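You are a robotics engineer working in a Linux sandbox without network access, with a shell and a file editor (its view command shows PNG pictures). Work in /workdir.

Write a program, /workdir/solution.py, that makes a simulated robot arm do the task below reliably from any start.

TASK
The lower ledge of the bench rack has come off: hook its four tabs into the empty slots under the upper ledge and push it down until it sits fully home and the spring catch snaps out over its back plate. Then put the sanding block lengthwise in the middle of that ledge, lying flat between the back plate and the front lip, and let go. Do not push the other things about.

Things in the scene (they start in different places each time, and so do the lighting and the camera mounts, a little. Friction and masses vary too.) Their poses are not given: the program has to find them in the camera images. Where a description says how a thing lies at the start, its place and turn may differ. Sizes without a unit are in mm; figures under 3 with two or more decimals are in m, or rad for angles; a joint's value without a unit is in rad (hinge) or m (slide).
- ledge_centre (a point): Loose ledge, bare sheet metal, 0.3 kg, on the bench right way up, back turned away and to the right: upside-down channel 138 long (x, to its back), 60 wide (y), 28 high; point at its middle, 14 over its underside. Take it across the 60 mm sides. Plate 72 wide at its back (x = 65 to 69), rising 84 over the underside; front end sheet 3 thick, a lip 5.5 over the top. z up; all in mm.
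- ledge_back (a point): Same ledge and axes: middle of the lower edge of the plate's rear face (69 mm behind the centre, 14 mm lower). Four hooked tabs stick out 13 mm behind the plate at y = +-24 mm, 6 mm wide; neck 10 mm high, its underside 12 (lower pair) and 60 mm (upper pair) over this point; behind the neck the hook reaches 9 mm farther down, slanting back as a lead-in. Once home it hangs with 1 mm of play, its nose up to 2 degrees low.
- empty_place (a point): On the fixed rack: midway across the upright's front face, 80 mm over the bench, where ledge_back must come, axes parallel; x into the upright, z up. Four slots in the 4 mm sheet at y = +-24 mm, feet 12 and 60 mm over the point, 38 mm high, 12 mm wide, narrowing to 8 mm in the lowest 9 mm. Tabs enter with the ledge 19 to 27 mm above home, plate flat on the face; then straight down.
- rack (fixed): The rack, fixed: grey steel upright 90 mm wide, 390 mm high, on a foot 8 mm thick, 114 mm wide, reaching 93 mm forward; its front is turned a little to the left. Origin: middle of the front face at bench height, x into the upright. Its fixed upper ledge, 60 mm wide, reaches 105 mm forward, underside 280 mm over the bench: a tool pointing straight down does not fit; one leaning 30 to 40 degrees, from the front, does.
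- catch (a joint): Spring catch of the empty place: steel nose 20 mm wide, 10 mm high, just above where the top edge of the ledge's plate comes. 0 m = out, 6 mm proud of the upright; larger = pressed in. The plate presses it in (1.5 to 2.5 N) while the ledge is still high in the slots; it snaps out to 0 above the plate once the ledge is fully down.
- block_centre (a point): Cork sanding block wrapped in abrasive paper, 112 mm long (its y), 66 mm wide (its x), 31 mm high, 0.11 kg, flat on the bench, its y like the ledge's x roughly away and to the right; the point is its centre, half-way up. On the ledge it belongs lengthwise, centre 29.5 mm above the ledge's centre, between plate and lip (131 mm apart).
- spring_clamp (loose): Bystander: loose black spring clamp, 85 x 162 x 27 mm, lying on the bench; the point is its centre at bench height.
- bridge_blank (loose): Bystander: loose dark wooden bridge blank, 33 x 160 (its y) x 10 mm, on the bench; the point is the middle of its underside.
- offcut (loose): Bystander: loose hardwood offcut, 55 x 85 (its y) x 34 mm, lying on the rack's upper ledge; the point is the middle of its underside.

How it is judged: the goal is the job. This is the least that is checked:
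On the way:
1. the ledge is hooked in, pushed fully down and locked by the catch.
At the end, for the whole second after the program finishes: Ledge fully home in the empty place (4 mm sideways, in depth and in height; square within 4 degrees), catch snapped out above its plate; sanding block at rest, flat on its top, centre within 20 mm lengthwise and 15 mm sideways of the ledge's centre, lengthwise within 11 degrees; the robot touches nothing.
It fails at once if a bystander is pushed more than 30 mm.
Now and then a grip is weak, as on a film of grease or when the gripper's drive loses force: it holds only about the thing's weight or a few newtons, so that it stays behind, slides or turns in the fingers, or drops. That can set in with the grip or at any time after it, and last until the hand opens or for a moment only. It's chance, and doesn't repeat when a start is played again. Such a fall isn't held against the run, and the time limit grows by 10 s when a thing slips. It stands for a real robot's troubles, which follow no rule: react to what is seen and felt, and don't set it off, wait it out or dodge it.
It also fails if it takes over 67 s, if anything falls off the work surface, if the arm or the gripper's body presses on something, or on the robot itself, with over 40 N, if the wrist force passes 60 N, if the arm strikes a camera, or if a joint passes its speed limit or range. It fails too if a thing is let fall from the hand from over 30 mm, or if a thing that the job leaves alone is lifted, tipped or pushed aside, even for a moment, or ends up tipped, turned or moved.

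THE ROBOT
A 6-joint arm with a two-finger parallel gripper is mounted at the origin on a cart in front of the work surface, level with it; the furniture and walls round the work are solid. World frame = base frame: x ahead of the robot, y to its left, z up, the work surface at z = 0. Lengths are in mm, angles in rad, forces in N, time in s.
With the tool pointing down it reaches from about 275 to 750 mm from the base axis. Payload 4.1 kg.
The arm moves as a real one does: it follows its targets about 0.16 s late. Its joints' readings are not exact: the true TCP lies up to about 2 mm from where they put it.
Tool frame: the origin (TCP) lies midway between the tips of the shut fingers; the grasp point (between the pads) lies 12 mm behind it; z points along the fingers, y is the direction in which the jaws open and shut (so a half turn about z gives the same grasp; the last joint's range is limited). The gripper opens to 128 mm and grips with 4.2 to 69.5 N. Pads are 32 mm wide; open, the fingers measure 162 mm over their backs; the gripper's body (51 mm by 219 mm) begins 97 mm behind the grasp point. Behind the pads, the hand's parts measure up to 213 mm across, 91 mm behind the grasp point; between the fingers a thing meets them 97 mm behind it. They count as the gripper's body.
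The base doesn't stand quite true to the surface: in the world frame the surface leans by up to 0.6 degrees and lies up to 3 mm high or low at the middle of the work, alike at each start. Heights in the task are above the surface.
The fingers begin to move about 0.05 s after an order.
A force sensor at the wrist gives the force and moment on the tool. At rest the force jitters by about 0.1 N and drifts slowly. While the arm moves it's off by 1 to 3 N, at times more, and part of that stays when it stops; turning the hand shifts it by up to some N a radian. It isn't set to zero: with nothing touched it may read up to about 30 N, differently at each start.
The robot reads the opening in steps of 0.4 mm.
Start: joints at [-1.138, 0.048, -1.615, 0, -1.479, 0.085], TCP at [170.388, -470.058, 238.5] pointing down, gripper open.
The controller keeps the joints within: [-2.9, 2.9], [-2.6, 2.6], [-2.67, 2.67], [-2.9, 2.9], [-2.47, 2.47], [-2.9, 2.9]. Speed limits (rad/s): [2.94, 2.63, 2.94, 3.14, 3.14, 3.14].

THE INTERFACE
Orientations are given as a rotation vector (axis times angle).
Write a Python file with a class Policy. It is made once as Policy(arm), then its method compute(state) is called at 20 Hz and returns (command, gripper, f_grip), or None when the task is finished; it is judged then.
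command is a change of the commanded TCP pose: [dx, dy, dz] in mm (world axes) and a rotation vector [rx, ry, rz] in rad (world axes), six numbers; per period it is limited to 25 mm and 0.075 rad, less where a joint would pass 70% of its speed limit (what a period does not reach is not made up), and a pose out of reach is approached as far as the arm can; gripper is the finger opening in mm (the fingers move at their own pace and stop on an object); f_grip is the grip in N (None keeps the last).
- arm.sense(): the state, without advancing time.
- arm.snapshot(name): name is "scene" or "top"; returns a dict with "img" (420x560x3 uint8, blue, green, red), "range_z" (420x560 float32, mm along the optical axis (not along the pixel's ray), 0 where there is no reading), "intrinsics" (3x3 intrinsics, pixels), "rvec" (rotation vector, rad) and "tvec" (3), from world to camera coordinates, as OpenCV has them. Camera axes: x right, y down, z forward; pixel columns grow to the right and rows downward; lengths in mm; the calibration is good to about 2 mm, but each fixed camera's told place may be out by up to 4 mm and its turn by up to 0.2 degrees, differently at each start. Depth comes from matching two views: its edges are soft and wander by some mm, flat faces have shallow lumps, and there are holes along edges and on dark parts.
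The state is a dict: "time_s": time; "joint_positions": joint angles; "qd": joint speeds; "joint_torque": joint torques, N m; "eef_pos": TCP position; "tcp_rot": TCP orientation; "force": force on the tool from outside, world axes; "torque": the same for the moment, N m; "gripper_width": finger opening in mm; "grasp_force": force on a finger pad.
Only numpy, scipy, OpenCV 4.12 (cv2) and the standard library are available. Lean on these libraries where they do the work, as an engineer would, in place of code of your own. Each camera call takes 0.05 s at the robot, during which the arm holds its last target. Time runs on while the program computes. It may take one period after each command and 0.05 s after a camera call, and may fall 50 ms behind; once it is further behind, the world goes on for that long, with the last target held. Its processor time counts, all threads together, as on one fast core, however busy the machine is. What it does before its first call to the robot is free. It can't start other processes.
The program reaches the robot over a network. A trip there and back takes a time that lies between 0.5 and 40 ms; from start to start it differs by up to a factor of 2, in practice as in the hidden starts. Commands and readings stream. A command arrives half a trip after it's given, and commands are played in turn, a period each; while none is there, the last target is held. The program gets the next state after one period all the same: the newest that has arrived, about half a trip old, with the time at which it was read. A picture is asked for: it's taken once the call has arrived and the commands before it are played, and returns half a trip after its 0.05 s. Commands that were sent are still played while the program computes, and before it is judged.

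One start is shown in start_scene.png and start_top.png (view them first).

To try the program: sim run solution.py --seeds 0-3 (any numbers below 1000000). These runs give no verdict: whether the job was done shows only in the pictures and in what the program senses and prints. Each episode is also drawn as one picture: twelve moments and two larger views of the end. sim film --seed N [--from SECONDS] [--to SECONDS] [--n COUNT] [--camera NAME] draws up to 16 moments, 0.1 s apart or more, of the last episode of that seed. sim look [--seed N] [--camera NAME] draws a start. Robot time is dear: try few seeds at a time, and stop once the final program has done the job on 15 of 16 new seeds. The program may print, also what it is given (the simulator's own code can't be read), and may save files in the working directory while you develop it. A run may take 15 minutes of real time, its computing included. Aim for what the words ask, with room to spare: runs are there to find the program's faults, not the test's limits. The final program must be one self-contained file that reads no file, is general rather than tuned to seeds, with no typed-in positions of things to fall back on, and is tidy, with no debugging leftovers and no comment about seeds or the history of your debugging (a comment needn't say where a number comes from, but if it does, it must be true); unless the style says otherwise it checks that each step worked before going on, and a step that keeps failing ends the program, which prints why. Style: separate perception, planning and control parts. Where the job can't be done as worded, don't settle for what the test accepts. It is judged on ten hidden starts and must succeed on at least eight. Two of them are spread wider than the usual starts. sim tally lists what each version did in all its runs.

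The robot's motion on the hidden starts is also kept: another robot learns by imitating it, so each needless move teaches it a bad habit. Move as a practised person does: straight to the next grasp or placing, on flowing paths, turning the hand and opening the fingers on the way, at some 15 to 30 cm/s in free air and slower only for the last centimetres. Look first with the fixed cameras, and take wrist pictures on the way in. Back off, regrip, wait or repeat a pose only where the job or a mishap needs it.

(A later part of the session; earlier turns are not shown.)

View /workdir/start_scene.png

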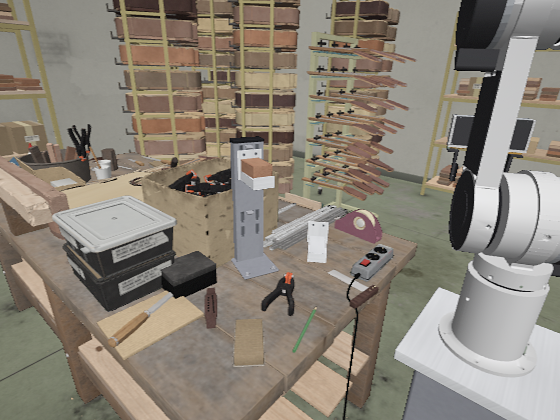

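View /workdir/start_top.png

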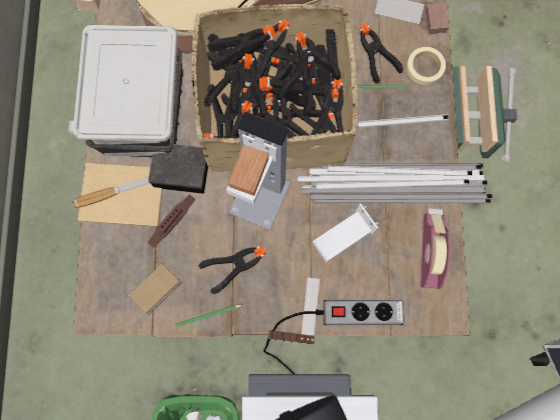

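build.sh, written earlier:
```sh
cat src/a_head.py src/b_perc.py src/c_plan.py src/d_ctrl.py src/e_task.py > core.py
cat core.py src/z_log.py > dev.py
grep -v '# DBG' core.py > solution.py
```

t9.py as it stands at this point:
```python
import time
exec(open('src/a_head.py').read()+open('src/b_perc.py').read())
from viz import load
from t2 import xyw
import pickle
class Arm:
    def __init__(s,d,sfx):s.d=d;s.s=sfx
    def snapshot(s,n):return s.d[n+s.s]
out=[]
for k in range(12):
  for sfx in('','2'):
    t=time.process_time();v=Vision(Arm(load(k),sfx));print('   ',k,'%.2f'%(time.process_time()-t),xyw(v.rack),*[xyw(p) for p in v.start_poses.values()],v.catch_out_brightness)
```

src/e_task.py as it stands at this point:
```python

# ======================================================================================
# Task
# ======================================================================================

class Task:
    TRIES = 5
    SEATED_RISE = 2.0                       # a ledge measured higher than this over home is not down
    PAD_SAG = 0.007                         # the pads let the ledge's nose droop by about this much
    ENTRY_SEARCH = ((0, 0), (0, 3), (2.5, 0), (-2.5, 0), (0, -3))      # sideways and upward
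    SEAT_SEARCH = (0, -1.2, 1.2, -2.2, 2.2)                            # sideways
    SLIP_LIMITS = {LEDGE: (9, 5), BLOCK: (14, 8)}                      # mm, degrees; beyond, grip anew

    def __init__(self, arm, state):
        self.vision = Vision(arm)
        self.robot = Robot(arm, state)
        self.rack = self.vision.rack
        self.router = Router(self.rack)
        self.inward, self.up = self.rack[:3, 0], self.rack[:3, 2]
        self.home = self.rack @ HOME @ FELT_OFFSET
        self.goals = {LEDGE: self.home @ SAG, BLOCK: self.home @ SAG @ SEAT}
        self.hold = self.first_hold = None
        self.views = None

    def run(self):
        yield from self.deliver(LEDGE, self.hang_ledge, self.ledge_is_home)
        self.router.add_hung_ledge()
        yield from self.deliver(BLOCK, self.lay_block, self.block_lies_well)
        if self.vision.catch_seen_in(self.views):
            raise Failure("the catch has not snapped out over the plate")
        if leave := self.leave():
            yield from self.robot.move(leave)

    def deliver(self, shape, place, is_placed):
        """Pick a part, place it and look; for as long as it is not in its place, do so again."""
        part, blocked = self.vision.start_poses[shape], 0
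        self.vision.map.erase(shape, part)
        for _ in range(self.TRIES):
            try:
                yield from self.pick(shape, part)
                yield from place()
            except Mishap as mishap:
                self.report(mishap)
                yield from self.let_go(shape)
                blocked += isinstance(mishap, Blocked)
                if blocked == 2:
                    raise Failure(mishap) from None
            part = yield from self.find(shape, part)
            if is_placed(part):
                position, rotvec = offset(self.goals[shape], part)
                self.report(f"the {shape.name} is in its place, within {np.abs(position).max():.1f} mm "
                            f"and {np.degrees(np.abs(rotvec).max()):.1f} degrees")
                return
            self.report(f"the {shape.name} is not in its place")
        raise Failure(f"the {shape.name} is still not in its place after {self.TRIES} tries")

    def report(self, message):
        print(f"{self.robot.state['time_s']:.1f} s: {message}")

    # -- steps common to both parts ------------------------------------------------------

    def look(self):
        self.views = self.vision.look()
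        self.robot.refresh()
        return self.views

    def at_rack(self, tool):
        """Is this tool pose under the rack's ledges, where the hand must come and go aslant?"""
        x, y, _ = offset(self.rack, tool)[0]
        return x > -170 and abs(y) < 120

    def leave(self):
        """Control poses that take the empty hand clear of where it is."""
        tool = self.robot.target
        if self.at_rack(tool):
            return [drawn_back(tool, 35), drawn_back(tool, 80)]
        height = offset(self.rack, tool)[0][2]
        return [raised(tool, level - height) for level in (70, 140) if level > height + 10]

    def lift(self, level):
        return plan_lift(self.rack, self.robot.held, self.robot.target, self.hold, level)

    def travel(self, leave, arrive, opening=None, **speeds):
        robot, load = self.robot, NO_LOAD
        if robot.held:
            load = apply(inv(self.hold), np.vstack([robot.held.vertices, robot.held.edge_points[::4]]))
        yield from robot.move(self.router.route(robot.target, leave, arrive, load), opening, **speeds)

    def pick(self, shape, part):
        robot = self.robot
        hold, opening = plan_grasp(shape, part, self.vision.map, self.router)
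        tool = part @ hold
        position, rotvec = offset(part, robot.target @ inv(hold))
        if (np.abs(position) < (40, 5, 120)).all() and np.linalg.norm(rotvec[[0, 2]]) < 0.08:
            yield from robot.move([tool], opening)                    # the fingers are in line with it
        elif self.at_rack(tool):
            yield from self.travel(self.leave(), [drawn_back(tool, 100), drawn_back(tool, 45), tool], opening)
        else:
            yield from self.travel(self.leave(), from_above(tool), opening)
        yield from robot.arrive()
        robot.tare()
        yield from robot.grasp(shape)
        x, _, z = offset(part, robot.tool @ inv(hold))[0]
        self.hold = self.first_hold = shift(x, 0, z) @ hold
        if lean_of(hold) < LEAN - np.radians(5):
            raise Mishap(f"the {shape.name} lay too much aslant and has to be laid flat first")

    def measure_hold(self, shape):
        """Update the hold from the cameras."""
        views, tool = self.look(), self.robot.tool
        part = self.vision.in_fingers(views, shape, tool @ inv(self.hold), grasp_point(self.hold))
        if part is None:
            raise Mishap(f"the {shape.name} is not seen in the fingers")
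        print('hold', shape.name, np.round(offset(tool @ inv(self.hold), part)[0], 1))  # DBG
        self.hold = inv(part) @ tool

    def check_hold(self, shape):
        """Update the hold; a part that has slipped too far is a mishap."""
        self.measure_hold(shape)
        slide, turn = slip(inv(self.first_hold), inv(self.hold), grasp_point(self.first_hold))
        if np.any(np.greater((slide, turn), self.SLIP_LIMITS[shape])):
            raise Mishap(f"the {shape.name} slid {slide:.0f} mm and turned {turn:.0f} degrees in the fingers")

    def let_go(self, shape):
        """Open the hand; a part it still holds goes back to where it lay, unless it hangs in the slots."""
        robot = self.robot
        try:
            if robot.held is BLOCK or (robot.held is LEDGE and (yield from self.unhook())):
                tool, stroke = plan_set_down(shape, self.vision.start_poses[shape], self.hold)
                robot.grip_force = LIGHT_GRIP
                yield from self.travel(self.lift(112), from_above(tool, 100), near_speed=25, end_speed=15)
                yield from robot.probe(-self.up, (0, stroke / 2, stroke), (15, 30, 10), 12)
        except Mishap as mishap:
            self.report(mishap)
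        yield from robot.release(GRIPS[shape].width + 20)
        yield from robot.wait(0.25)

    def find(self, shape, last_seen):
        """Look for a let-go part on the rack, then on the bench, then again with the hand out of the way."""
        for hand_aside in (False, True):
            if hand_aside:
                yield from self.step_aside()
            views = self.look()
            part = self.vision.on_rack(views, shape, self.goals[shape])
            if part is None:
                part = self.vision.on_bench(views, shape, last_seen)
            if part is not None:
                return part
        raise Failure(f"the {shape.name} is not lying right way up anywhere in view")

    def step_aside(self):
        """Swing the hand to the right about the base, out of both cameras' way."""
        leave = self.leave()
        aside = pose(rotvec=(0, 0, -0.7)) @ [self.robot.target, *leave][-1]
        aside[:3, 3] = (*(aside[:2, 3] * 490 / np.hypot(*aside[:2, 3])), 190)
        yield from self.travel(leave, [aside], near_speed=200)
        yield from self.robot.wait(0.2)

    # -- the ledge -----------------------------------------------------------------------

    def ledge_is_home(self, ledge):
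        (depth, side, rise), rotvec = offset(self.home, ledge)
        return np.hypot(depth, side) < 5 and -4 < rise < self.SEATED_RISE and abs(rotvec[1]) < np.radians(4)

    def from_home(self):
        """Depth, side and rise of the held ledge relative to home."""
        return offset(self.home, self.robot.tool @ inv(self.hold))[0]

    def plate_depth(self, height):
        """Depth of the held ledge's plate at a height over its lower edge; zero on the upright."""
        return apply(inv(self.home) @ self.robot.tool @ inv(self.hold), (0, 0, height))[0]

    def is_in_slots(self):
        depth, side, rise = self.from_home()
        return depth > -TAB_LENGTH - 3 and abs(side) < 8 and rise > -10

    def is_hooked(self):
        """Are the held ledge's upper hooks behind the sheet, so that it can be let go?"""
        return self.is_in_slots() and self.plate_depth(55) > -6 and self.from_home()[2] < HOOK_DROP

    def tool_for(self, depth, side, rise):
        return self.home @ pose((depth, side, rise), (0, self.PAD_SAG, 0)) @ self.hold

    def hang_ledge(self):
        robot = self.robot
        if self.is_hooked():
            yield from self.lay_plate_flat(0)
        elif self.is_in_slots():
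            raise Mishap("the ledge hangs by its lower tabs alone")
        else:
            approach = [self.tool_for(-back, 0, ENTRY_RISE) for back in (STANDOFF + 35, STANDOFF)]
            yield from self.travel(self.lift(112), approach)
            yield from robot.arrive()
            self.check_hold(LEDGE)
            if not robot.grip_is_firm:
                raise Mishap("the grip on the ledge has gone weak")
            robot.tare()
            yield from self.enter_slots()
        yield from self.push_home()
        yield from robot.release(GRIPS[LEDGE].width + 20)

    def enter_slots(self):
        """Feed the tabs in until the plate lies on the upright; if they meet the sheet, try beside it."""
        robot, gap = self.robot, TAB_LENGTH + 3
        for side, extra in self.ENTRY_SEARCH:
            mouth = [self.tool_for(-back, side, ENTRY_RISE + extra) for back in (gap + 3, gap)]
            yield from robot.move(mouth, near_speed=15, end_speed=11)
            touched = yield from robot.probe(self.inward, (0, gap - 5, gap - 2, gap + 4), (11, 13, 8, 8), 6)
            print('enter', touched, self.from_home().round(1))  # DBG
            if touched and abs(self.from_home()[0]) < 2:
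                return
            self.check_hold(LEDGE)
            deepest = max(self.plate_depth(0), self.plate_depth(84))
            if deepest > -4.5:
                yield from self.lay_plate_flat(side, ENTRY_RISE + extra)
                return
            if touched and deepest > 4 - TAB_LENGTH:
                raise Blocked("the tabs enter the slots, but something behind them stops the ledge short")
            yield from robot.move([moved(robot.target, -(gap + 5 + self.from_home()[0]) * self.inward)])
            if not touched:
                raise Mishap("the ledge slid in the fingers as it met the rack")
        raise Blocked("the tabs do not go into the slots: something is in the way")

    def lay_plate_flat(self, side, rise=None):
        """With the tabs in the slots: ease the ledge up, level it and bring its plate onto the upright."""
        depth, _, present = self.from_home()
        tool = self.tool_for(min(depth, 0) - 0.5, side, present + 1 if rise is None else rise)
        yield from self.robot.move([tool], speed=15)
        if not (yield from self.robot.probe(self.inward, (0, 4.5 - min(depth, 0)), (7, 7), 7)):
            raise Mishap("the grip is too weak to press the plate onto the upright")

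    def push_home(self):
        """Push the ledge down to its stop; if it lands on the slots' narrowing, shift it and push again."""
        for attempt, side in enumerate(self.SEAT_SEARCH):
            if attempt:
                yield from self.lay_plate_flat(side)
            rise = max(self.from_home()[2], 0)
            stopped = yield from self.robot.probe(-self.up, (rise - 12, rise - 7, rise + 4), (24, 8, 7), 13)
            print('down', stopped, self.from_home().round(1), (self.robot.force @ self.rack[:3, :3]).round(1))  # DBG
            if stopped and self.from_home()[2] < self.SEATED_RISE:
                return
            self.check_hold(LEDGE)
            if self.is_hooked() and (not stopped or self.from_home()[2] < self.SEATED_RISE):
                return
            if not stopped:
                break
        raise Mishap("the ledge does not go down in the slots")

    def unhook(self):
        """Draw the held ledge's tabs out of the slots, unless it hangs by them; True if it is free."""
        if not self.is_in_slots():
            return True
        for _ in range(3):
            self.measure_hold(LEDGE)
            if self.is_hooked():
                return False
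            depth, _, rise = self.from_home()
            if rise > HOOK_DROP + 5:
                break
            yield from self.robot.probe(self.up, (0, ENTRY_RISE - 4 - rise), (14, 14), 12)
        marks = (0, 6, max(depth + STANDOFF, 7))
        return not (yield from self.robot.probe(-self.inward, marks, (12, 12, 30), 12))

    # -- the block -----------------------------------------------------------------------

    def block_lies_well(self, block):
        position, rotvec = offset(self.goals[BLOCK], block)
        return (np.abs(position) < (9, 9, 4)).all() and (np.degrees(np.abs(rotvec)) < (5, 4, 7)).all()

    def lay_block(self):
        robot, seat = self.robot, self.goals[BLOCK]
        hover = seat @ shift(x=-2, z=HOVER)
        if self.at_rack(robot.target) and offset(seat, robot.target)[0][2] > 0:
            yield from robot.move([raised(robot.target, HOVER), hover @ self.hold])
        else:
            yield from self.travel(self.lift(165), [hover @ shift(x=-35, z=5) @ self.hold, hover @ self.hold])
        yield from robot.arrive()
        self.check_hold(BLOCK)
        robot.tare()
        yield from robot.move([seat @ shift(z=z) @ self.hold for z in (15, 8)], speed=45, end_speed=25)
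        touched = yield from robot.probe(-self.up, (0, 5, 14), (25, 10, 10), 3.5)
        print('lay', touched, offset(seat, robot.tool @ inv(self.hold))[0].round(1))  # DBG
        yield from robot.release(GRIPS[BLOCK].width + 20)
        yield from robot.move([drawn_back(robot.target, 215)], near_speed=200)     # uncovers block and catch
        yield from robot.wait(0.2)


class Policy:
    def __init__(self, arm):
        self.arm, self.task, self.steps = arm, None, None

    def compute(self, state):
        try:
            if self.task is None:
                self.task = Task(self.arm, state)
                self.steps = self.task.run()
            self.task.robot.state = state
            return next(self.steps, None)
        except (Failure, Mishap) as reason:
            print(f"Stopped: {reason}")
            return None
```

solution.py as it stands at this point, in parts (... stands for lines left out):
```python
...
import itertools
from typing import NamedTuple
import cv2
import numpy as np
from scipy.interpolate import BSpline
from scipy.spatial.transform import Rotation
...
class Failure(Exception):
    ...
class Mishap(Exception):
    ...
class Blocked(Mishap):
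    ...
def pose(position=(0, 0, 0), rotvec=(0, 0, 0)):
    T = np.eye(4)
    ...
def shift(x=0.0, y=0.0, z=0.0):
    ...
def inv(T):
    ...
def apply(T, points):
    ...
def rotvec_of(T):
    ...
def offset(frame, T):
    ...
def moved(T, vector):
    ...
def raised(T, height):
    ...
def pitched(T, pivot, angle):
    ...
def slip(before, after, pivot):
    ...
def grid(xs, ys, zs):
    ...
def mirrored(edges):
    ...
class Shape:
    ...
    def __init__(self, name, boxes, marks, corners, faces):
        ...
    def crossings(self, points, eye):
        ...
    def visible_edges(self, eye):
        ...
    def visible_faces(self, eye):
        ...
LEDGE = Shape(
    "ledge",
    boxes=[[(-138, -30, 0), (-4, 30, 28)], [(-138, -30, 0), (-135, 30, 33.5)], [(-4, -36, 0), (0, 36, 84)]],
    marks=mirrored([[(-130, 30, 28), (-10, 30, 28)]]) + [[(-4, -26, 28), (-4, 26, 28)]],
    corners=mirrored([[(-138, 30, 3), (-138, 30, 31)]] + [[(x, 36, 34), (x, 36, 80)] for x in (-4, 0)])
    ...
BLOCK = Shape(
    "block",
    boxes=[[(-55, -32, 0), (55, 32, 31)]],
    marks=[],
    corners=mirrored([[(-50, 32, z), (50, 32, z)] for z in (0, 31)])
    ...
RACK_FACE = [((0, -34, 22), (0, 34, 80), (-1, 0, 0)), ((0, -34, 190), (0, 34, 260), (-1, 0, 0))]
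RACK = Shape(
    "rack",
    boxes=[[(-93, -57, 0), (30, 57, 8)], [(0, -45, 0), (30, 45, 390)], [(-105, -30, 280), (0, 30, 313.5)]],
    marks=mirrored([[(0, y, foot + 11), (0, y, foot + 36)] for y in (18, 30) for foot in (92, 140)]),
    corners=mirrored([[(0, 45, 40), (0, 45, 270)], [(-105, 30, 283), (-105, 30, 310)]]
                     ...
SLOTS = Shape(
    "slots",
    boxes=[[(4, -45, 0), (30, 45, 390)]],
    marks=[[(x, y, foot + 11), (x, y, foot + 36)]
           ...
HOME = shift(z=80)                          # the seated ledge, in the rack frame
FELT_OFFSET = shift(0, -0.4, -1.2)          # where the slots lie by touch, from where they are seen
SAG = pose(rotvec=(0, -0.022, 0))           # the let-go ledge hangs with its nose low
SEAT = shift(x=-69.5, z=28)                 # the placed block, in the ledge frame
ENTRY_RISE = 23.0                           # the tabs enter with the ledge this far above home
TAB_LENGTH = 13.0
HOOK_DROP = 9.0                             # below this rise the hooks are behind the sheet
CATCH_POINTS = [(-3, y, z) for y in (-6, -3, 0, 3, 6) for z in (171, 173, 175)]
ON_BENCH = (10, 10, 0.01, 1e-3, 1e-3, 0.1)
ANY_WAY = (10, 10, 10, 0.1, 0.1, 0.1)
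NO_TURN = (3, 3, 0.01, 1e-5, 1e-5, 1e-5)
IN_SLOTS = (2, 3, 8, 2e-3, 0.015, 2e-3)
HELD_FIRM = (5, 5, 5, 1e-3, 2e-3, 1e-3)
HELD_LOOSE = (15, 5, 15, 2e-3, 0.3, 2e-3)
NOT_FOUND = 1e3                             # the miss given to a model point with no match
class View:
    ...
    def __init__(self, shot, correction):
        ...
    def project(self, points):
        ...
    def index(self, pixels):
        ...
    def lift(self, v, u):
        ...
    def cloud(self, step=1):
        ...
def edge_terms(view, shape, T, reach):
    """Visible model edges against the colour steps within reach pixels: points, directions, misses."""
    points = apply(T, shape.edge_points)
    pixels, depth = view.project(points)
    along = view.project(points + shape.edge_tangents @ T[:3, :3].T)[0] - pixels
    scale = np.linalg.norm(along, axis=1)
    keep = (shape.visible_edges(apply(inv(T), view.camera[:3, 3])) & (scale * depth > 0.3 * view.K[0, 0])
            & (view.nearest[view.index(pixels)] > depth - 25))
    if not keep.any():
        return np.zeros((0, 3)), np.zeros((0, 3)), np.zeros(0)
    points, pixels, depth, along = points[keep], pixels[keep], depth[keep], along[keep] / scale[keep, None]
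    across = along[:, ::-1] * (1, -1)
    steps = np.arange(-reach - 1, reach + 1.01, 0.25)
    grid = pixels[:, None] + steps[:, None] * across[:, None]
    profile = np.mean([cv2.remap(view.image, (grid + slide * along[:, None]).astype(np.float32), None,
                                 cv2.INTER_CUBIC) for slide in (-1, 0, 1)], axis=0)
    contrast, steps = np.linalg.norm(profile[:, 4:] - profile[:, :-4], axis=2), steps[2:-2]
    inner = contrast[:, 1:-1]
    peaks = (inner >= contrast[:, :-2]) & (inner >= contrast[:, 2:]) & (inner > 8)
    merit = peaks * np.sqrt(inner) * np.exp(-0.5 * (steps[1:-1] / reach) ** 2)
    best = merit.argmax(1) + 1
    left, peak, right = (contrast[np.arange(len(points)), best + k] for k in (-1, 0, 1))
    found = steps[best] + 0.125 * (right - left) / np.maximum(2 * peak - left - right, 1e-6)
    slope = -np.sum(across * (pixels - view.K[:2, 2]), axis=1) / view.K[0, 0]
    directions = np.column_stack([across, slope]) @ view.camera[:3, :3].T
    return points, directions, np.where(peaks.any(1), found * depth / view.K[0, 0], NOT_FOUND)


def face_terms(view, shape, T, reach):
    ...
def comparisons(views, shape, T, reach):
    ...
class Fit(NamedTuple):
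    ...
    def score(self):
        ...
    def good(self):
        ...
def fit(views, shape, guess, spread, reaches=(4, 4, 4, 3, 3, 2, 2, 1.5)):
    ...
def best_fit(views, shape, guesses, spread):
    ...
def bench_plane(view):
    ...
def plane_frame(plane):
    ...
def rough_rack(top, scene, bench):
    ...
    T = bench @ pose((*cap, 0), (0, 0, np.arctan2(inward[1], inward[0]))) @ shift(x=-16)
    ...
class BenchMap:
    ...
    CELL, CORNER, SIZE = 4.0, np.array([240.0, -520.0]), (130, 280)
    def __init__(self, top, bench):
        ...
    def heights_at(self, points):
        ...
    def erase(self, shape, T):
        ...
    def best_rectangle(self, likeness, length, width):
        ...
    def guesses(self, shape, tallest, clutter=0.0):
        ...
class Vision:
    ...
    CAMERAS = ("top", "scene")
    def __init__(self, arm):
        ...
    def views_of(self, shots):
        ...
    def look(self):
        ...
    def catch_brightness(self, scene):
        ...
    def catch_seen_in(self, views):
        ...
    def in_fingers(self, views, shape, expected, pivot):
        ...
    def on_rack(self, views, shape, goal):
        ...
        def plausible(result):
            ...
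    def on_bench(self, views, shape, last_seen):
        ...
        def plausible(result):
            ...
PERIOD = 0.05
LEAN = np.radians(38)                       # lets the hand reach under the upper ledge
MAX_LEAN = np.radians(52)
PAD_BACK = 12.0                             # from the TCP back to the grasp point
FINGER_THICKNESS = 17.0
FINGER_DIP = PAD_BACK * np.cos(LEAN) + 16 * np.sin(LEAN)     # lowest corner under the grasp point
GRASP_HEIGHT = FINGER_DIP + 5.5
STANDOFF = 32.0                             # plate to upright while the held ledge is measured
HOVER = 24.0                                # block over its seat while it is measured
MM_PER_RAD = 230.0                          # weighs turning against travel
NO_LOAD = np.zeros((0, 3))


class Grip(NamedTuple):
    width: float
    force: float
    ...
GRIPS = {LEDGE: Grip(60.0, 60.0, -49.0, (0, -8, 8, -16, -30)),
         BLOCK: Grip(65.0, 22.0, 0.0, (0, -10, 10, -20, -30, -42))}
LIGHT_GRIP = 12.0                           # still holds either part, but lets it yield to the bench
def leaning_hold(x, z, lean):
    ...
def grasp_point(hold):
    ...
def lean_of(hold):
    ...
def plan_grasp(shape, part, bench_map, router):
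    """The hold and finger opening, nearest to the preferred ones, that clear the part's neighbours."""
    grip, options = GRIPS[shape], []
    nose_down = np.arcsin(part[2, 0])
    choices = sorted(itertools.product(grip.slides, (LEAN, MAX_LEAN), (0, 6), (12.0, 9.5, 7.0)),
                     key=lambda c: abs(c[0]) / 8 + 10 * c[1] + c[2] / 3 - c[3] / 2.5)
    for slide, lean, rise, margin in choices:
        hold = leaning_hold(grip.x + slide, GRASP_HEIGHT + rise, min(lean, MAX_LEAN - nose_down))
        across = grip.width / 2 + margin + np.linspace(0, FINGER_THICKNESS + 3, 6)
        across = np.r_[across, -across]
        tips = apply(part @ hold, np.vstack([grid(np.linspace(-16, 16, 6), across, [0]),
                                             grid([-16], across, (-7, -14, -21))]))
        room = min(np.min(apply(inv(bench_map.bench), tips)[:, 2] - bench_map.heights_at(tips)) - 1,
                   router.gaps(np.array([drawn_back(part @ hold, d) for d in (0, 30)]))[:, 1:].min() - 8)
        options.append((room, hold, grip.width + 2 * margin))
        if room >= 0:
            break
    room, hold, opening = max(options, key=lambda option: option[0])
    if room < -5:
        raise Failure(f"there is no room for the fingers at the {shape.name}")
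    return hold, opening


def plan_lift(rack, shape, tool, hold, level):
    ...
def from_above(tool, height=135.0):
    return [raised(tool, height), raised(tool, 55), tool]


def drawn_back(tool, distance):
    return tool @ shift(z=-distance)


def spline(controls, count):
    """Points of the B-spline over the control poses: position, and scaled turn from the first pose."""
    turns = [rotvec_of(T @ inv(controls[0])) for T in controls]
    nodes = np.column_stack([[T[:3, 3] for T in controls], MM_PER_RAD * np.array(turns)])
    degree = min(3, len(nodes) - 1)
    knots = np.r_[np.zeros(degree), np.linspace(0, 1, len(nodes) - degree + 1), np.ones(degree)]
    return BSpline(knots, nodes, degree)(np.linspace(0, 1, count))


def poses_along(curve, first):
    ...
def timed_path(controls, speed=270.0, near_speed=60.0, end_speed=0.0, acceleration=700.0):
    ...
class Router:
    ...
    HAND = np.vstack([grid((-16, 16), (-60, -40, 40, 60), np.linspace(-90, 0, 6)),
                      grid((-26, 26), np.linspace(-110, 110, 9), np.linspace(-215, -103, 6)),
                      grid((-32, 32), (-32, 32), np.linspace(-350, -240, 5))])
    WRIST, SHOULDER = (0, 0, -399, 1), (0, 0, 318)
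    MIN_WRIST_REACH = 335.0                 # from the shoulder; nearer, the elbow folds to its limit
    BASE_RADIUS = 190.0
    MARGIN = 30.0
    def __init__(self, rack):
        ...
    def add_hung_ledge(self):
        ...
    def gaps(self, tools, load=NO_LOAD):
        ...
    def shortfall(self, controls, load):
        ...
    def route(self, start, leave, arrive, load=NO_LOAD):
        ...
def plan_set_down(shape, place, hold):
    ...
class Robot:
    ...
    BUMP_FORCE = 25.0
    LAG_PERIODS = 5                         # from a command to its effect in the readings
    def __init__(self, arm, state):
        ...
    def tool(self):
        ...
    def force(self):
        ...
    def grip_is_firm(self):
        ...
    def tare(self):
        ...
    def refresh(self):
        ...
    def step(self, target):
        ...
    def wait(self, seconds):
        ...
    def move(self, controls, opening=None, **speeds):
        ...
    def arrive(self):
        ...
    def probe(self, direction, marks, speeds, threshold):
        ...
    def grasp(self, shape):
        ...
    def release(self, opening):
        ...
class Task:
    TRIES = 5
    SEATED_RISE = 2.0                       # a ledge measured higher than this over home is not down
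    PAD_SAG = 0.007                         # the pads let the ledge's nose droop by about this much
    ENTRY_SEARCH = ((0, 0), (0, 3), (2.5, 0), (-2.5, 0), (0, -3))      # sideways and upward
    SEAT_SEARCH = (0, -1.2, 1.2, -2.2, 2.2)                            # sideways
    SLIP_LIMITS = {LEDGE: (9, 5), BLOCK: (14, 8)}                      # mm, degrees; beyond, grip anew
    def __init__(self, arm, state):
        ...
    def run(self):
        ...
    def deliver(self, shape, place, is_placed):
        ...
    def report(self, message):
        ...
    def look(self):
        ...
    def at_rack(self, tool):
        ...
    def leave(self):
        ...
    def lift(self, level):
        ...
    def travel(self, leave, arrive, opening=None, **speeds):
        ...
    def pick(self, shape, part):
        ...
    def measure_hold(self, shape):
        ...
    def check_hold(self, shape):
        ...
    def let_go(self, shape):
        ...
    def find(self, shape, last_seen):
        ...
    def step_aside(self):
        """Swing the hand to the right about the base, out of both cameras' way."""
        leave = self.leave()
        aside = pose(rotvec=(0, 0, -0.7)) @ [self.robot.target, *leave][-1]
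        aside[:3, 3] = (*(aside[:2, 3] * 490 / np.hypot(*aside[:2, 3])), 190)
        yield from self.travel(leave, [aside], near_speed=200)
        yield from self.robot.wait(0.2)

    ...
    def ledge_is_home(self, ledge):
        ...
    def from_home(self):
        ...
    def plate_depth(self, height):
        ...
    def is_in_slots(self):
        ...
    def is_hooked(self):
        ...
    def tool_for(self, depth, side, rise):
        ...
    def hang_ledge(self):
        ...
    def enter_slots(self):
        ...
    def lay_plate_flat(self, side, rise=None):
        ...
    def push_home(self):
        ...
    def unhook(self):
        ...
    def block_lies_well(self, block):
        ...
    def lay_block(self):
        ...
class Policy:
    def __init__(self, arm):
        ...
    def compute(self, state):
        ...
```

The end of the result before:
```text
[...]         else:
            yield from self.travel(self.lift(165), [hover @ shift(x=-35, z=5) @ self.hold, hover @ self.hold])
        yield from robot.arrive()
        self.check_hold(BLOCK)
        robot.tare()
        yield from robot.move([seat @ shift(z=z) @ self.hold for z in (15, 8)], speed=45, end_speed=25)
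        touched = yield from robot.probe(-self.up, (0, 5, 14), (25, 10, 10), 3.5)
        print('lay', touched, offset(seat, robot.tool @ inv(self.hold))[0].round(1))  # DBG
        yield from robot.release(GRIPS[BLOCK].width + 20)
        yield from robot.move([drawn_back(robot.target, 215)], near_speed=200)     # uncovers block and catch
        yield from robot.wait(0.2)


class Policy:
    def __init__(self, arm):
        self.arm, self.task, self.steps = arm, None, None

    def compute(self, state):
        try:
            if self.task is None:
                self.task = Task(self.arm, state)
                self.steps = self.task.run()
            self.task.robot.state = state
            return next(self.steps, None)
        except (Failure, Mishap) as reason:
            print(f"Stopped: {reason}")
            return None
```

```bash
cd /workdir && python3 - <<'E'
import re
def sub(f,a,b):
    s=open(f).read(); assert s.count(a)==1,(f,a,s.count(a)); open(f,'w').write(s.replace(a,b))
e='src/e_task.py'; c='src/c_plan.py'; b='src/b_perc.py'
sub(e,"""        touched = yield from robot.probe(-self.up, (0, 5, 14), (25, 10, 10), 3.5)
        print('lay', touched, offset""","""        yield from robot.probe(-self.up, (0, 5, 14), (25, 10, 10), 3.5)
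        print('lay', offset""")
s=open(e).read()
s=s.replace("self.lift(112)","self.lift(self.CARRY_LEVELS[shape])",1)
s=s.replace("self.lift(112)","self.lift(self.CARRY_LEVELS[LEDGE])",1)
open(e,'w').write(s)
E
grep -n "lift(" src/e_task.py; grep -n "grid = " src/b_perc.py
```

```text
80:    def lift(self, level):
81:        return plan_lift(self.rack, self.robot.held, self.robot.target, self.hold, level)
131:                yield from self.travel(self.lift(self.CARRY_LEVELS[shape]), from_above(tool, 100), near_speed=25, end_speed=15)
192:            yield from self.travel(self.lift(self.CARRY_LEVELS[LEDGE]), approach)
276:            yield from self.travel(self.lift(165), [hover @ shift(x=-35, z=5) @ self.hold, hover @ self.hold])
59:    grid = pixels[:, None] + steps[:, None] * across[:, None]
```

```bash
cd /workdir && python3 - <<'E'
def sub(f,a,b):
    s=open(f).read(); assert s.count(a)==1,(f,a,s.count(a)); open(f,'w').write(s.replace(a,b))
e='src/e_task.py'; c='src/c_plan.py'; b='src/b_perc.py'
sub(e,"self.lift(self.CARRY_LEVELS[shape]), from_above(tool, 100), near_speed=25, end_speed=15)","self.lift(CARRY_LOW), from_above(tool, 100), near_speed=25, end_speed=15)")
sub(e,"self.lift(self.CARRY_LEVELS[LEDGE])","self.lift(CARRY_LOW)")
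sub(e,"            yield from self.travel(self.lift(165), [hover @ shift(x=-35, z=5) @ self.hold, hover @ self.hold])",
 "            approach = [hover @ shift(x=-35, z=5) @ self.hold, hover @ self.hold]\n            yield from self.travel(self.lift(CARRY_HIGH), approach)")
sub(e,"""        aside = pose(rotvec=(0, 0, -0.7)) @ [self.robot.target, *leave][-1]
        aside[:3, 3] = (*(aside[:2, 3] * 490 / np.hypot(*aside[:2, 3])), 190)
        yield from self.travel(leave, [aside], near_speed=200)
""","""        yield from self.travel(leave, [swung_aside([self.robot.target, *leave][-1])], near_speed=200)
""")
sub(e,'''"""Swing the hand to the right about the base, out of both cameras' way."""''','''"""Take the hand out of both cameras' way."""''')
sub(c,'''def spline(controls, count):''','''def swung_aside(tool, angle=-0.7, radius=490.0, height=190.0):
    """The tool swung to the right about the base, at an easy reach and well over the bench."""
    aside = pose(rotvec=(0, 0, angle)) @ tool
    aside[:3, 3] = (*(aside[:2, 3] * radius / np.hypot(*aside[:2, 3])), height)
    return aside


def spline(controls, count):''')
sub(c,"MM_PER_RAD = 230.0 ","CARRY_LOW, CARRY_HIGH = 112.0, 165.0        # TCP heights in transit: over the bench, over the hung ledge\nMM_PER_RAD = 230.0 ")
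sub(c,'''    grip, options = GRIPS[shape], []
    nose_down = np.arcsin(part[2, 0])
    choices = sorted(itertools.product(grip.slides, (LEAN, MAX_LEAN), (0, 6), (12.0, 9.5, 7.0)),
                     key=lambda c: abs(c[0]) / 8 + 10 * c[1] + c[2] / 3 - c[3] / 2.5)
''','''    def cost(choice):
        slide, lean, rise, margin = choice
        return abs(slide) / 8 + 10 * lean + rise / 3 - margin / 2.5

    grip, options = GRIPS[shape], []
    nose_down = np.arcsin(part[2, 0])
    choices = sorted(itertools.product(grip.slides, (LEAN, MAX_LEAN), (0, 6), (12.0, 9.5, 7.0)), key=cost)
''')
sub(b,"    grid = pixels[:, None] + steps","    taps = pixels[:, None] + steps")
sub(b,"(grid + slide * along","(taps + slide * along")
E
sh build.sh; python3 -m pyflakes solution.py 2>&1 | head; grep -n "DBG\|print" solution.py; awk 'length>115' solution.py; md5sum solution.py; sim run solution.py --seeds 100-103
```

```text
849:        print(f"{self.robot.state['time_s']:.1f} s: {message}")
1086:            print(f"Stopped: {reason}")
3a6d811528c31da5f0fd073d4f4b7fc5  solution.py
seed 100: ran (23.94 s, 0.66 s of it while the program computed)
  peaks (forces smoothed over 0.04 s; joint_speed as a share of its limit): {'wrist_N': 21.65, 'joint_speed': 0.35}
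  printed:
    5.3 s: the ledge slipped out of the fingers
    6.1 s: the ledge is not in its place
    13.9 s: the ledge is in its place, within 1.0 mm and 0.3 degrees
    22.6 s: the block is in its place, within 1.0 mm and 2.4 degrees
seed 101: ran (23.48 s, 0.62 s of it while the program computed)
  peaks (forces smoothed over 0.04 s; joint_speed as a share of its limit): {'wrist_N': 26.48, 'joint_speed': 0.36}
  printed:
    11.2 s: the ledge is not in its place
    13.8 s: the ledge is in its place, within 1.8 mm and 0.5 degrees
    22.2 s: the block is in its place, within 1.4 mm and 3.1 degrees
seed 102: ran (21.29 s, 0.61 s of it while the program computed)
  peaks (forces smoothed over 0.04 s; joint_speed as a share of its limit): {'wrist_N': 26.9, 'joint_speed': 0.36}
  printed:
    11.0 s: the ledge is in its place, within 1.5 mm and 0.6 degrees
    20.0 s: the block is in its place, within 0.9 mm and 1.2 degrees
seed 103: ran (20.98 s, 0.62 s of it while the program computed)
  peaks (forces smoothed over 0.04 s; joint_speed as a share of its limit): {'wrist_N': 24.68, 'joint_speed': 0.35}
  printed:
    11.4 s: the ledge is in its place, within 2.1 mm and 1.3 degrees
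    19.7 s: the block is in its place, within 0.2 mm and 0.9 degrees
seed 100 drawn, picture: /workdir/pics/film_53_100.png
seed 101 drawn, picture: /workdir/pics/film_53_101.png
seed 102 drawn, picture: /workdir/pics/film_53_102.png
seed 103 drawn, picture: /workdir/pics/film_53_103.png
4 run
```

View /workdir/pics/film_53_101.png

View /workdir/pics/film_53_100.png

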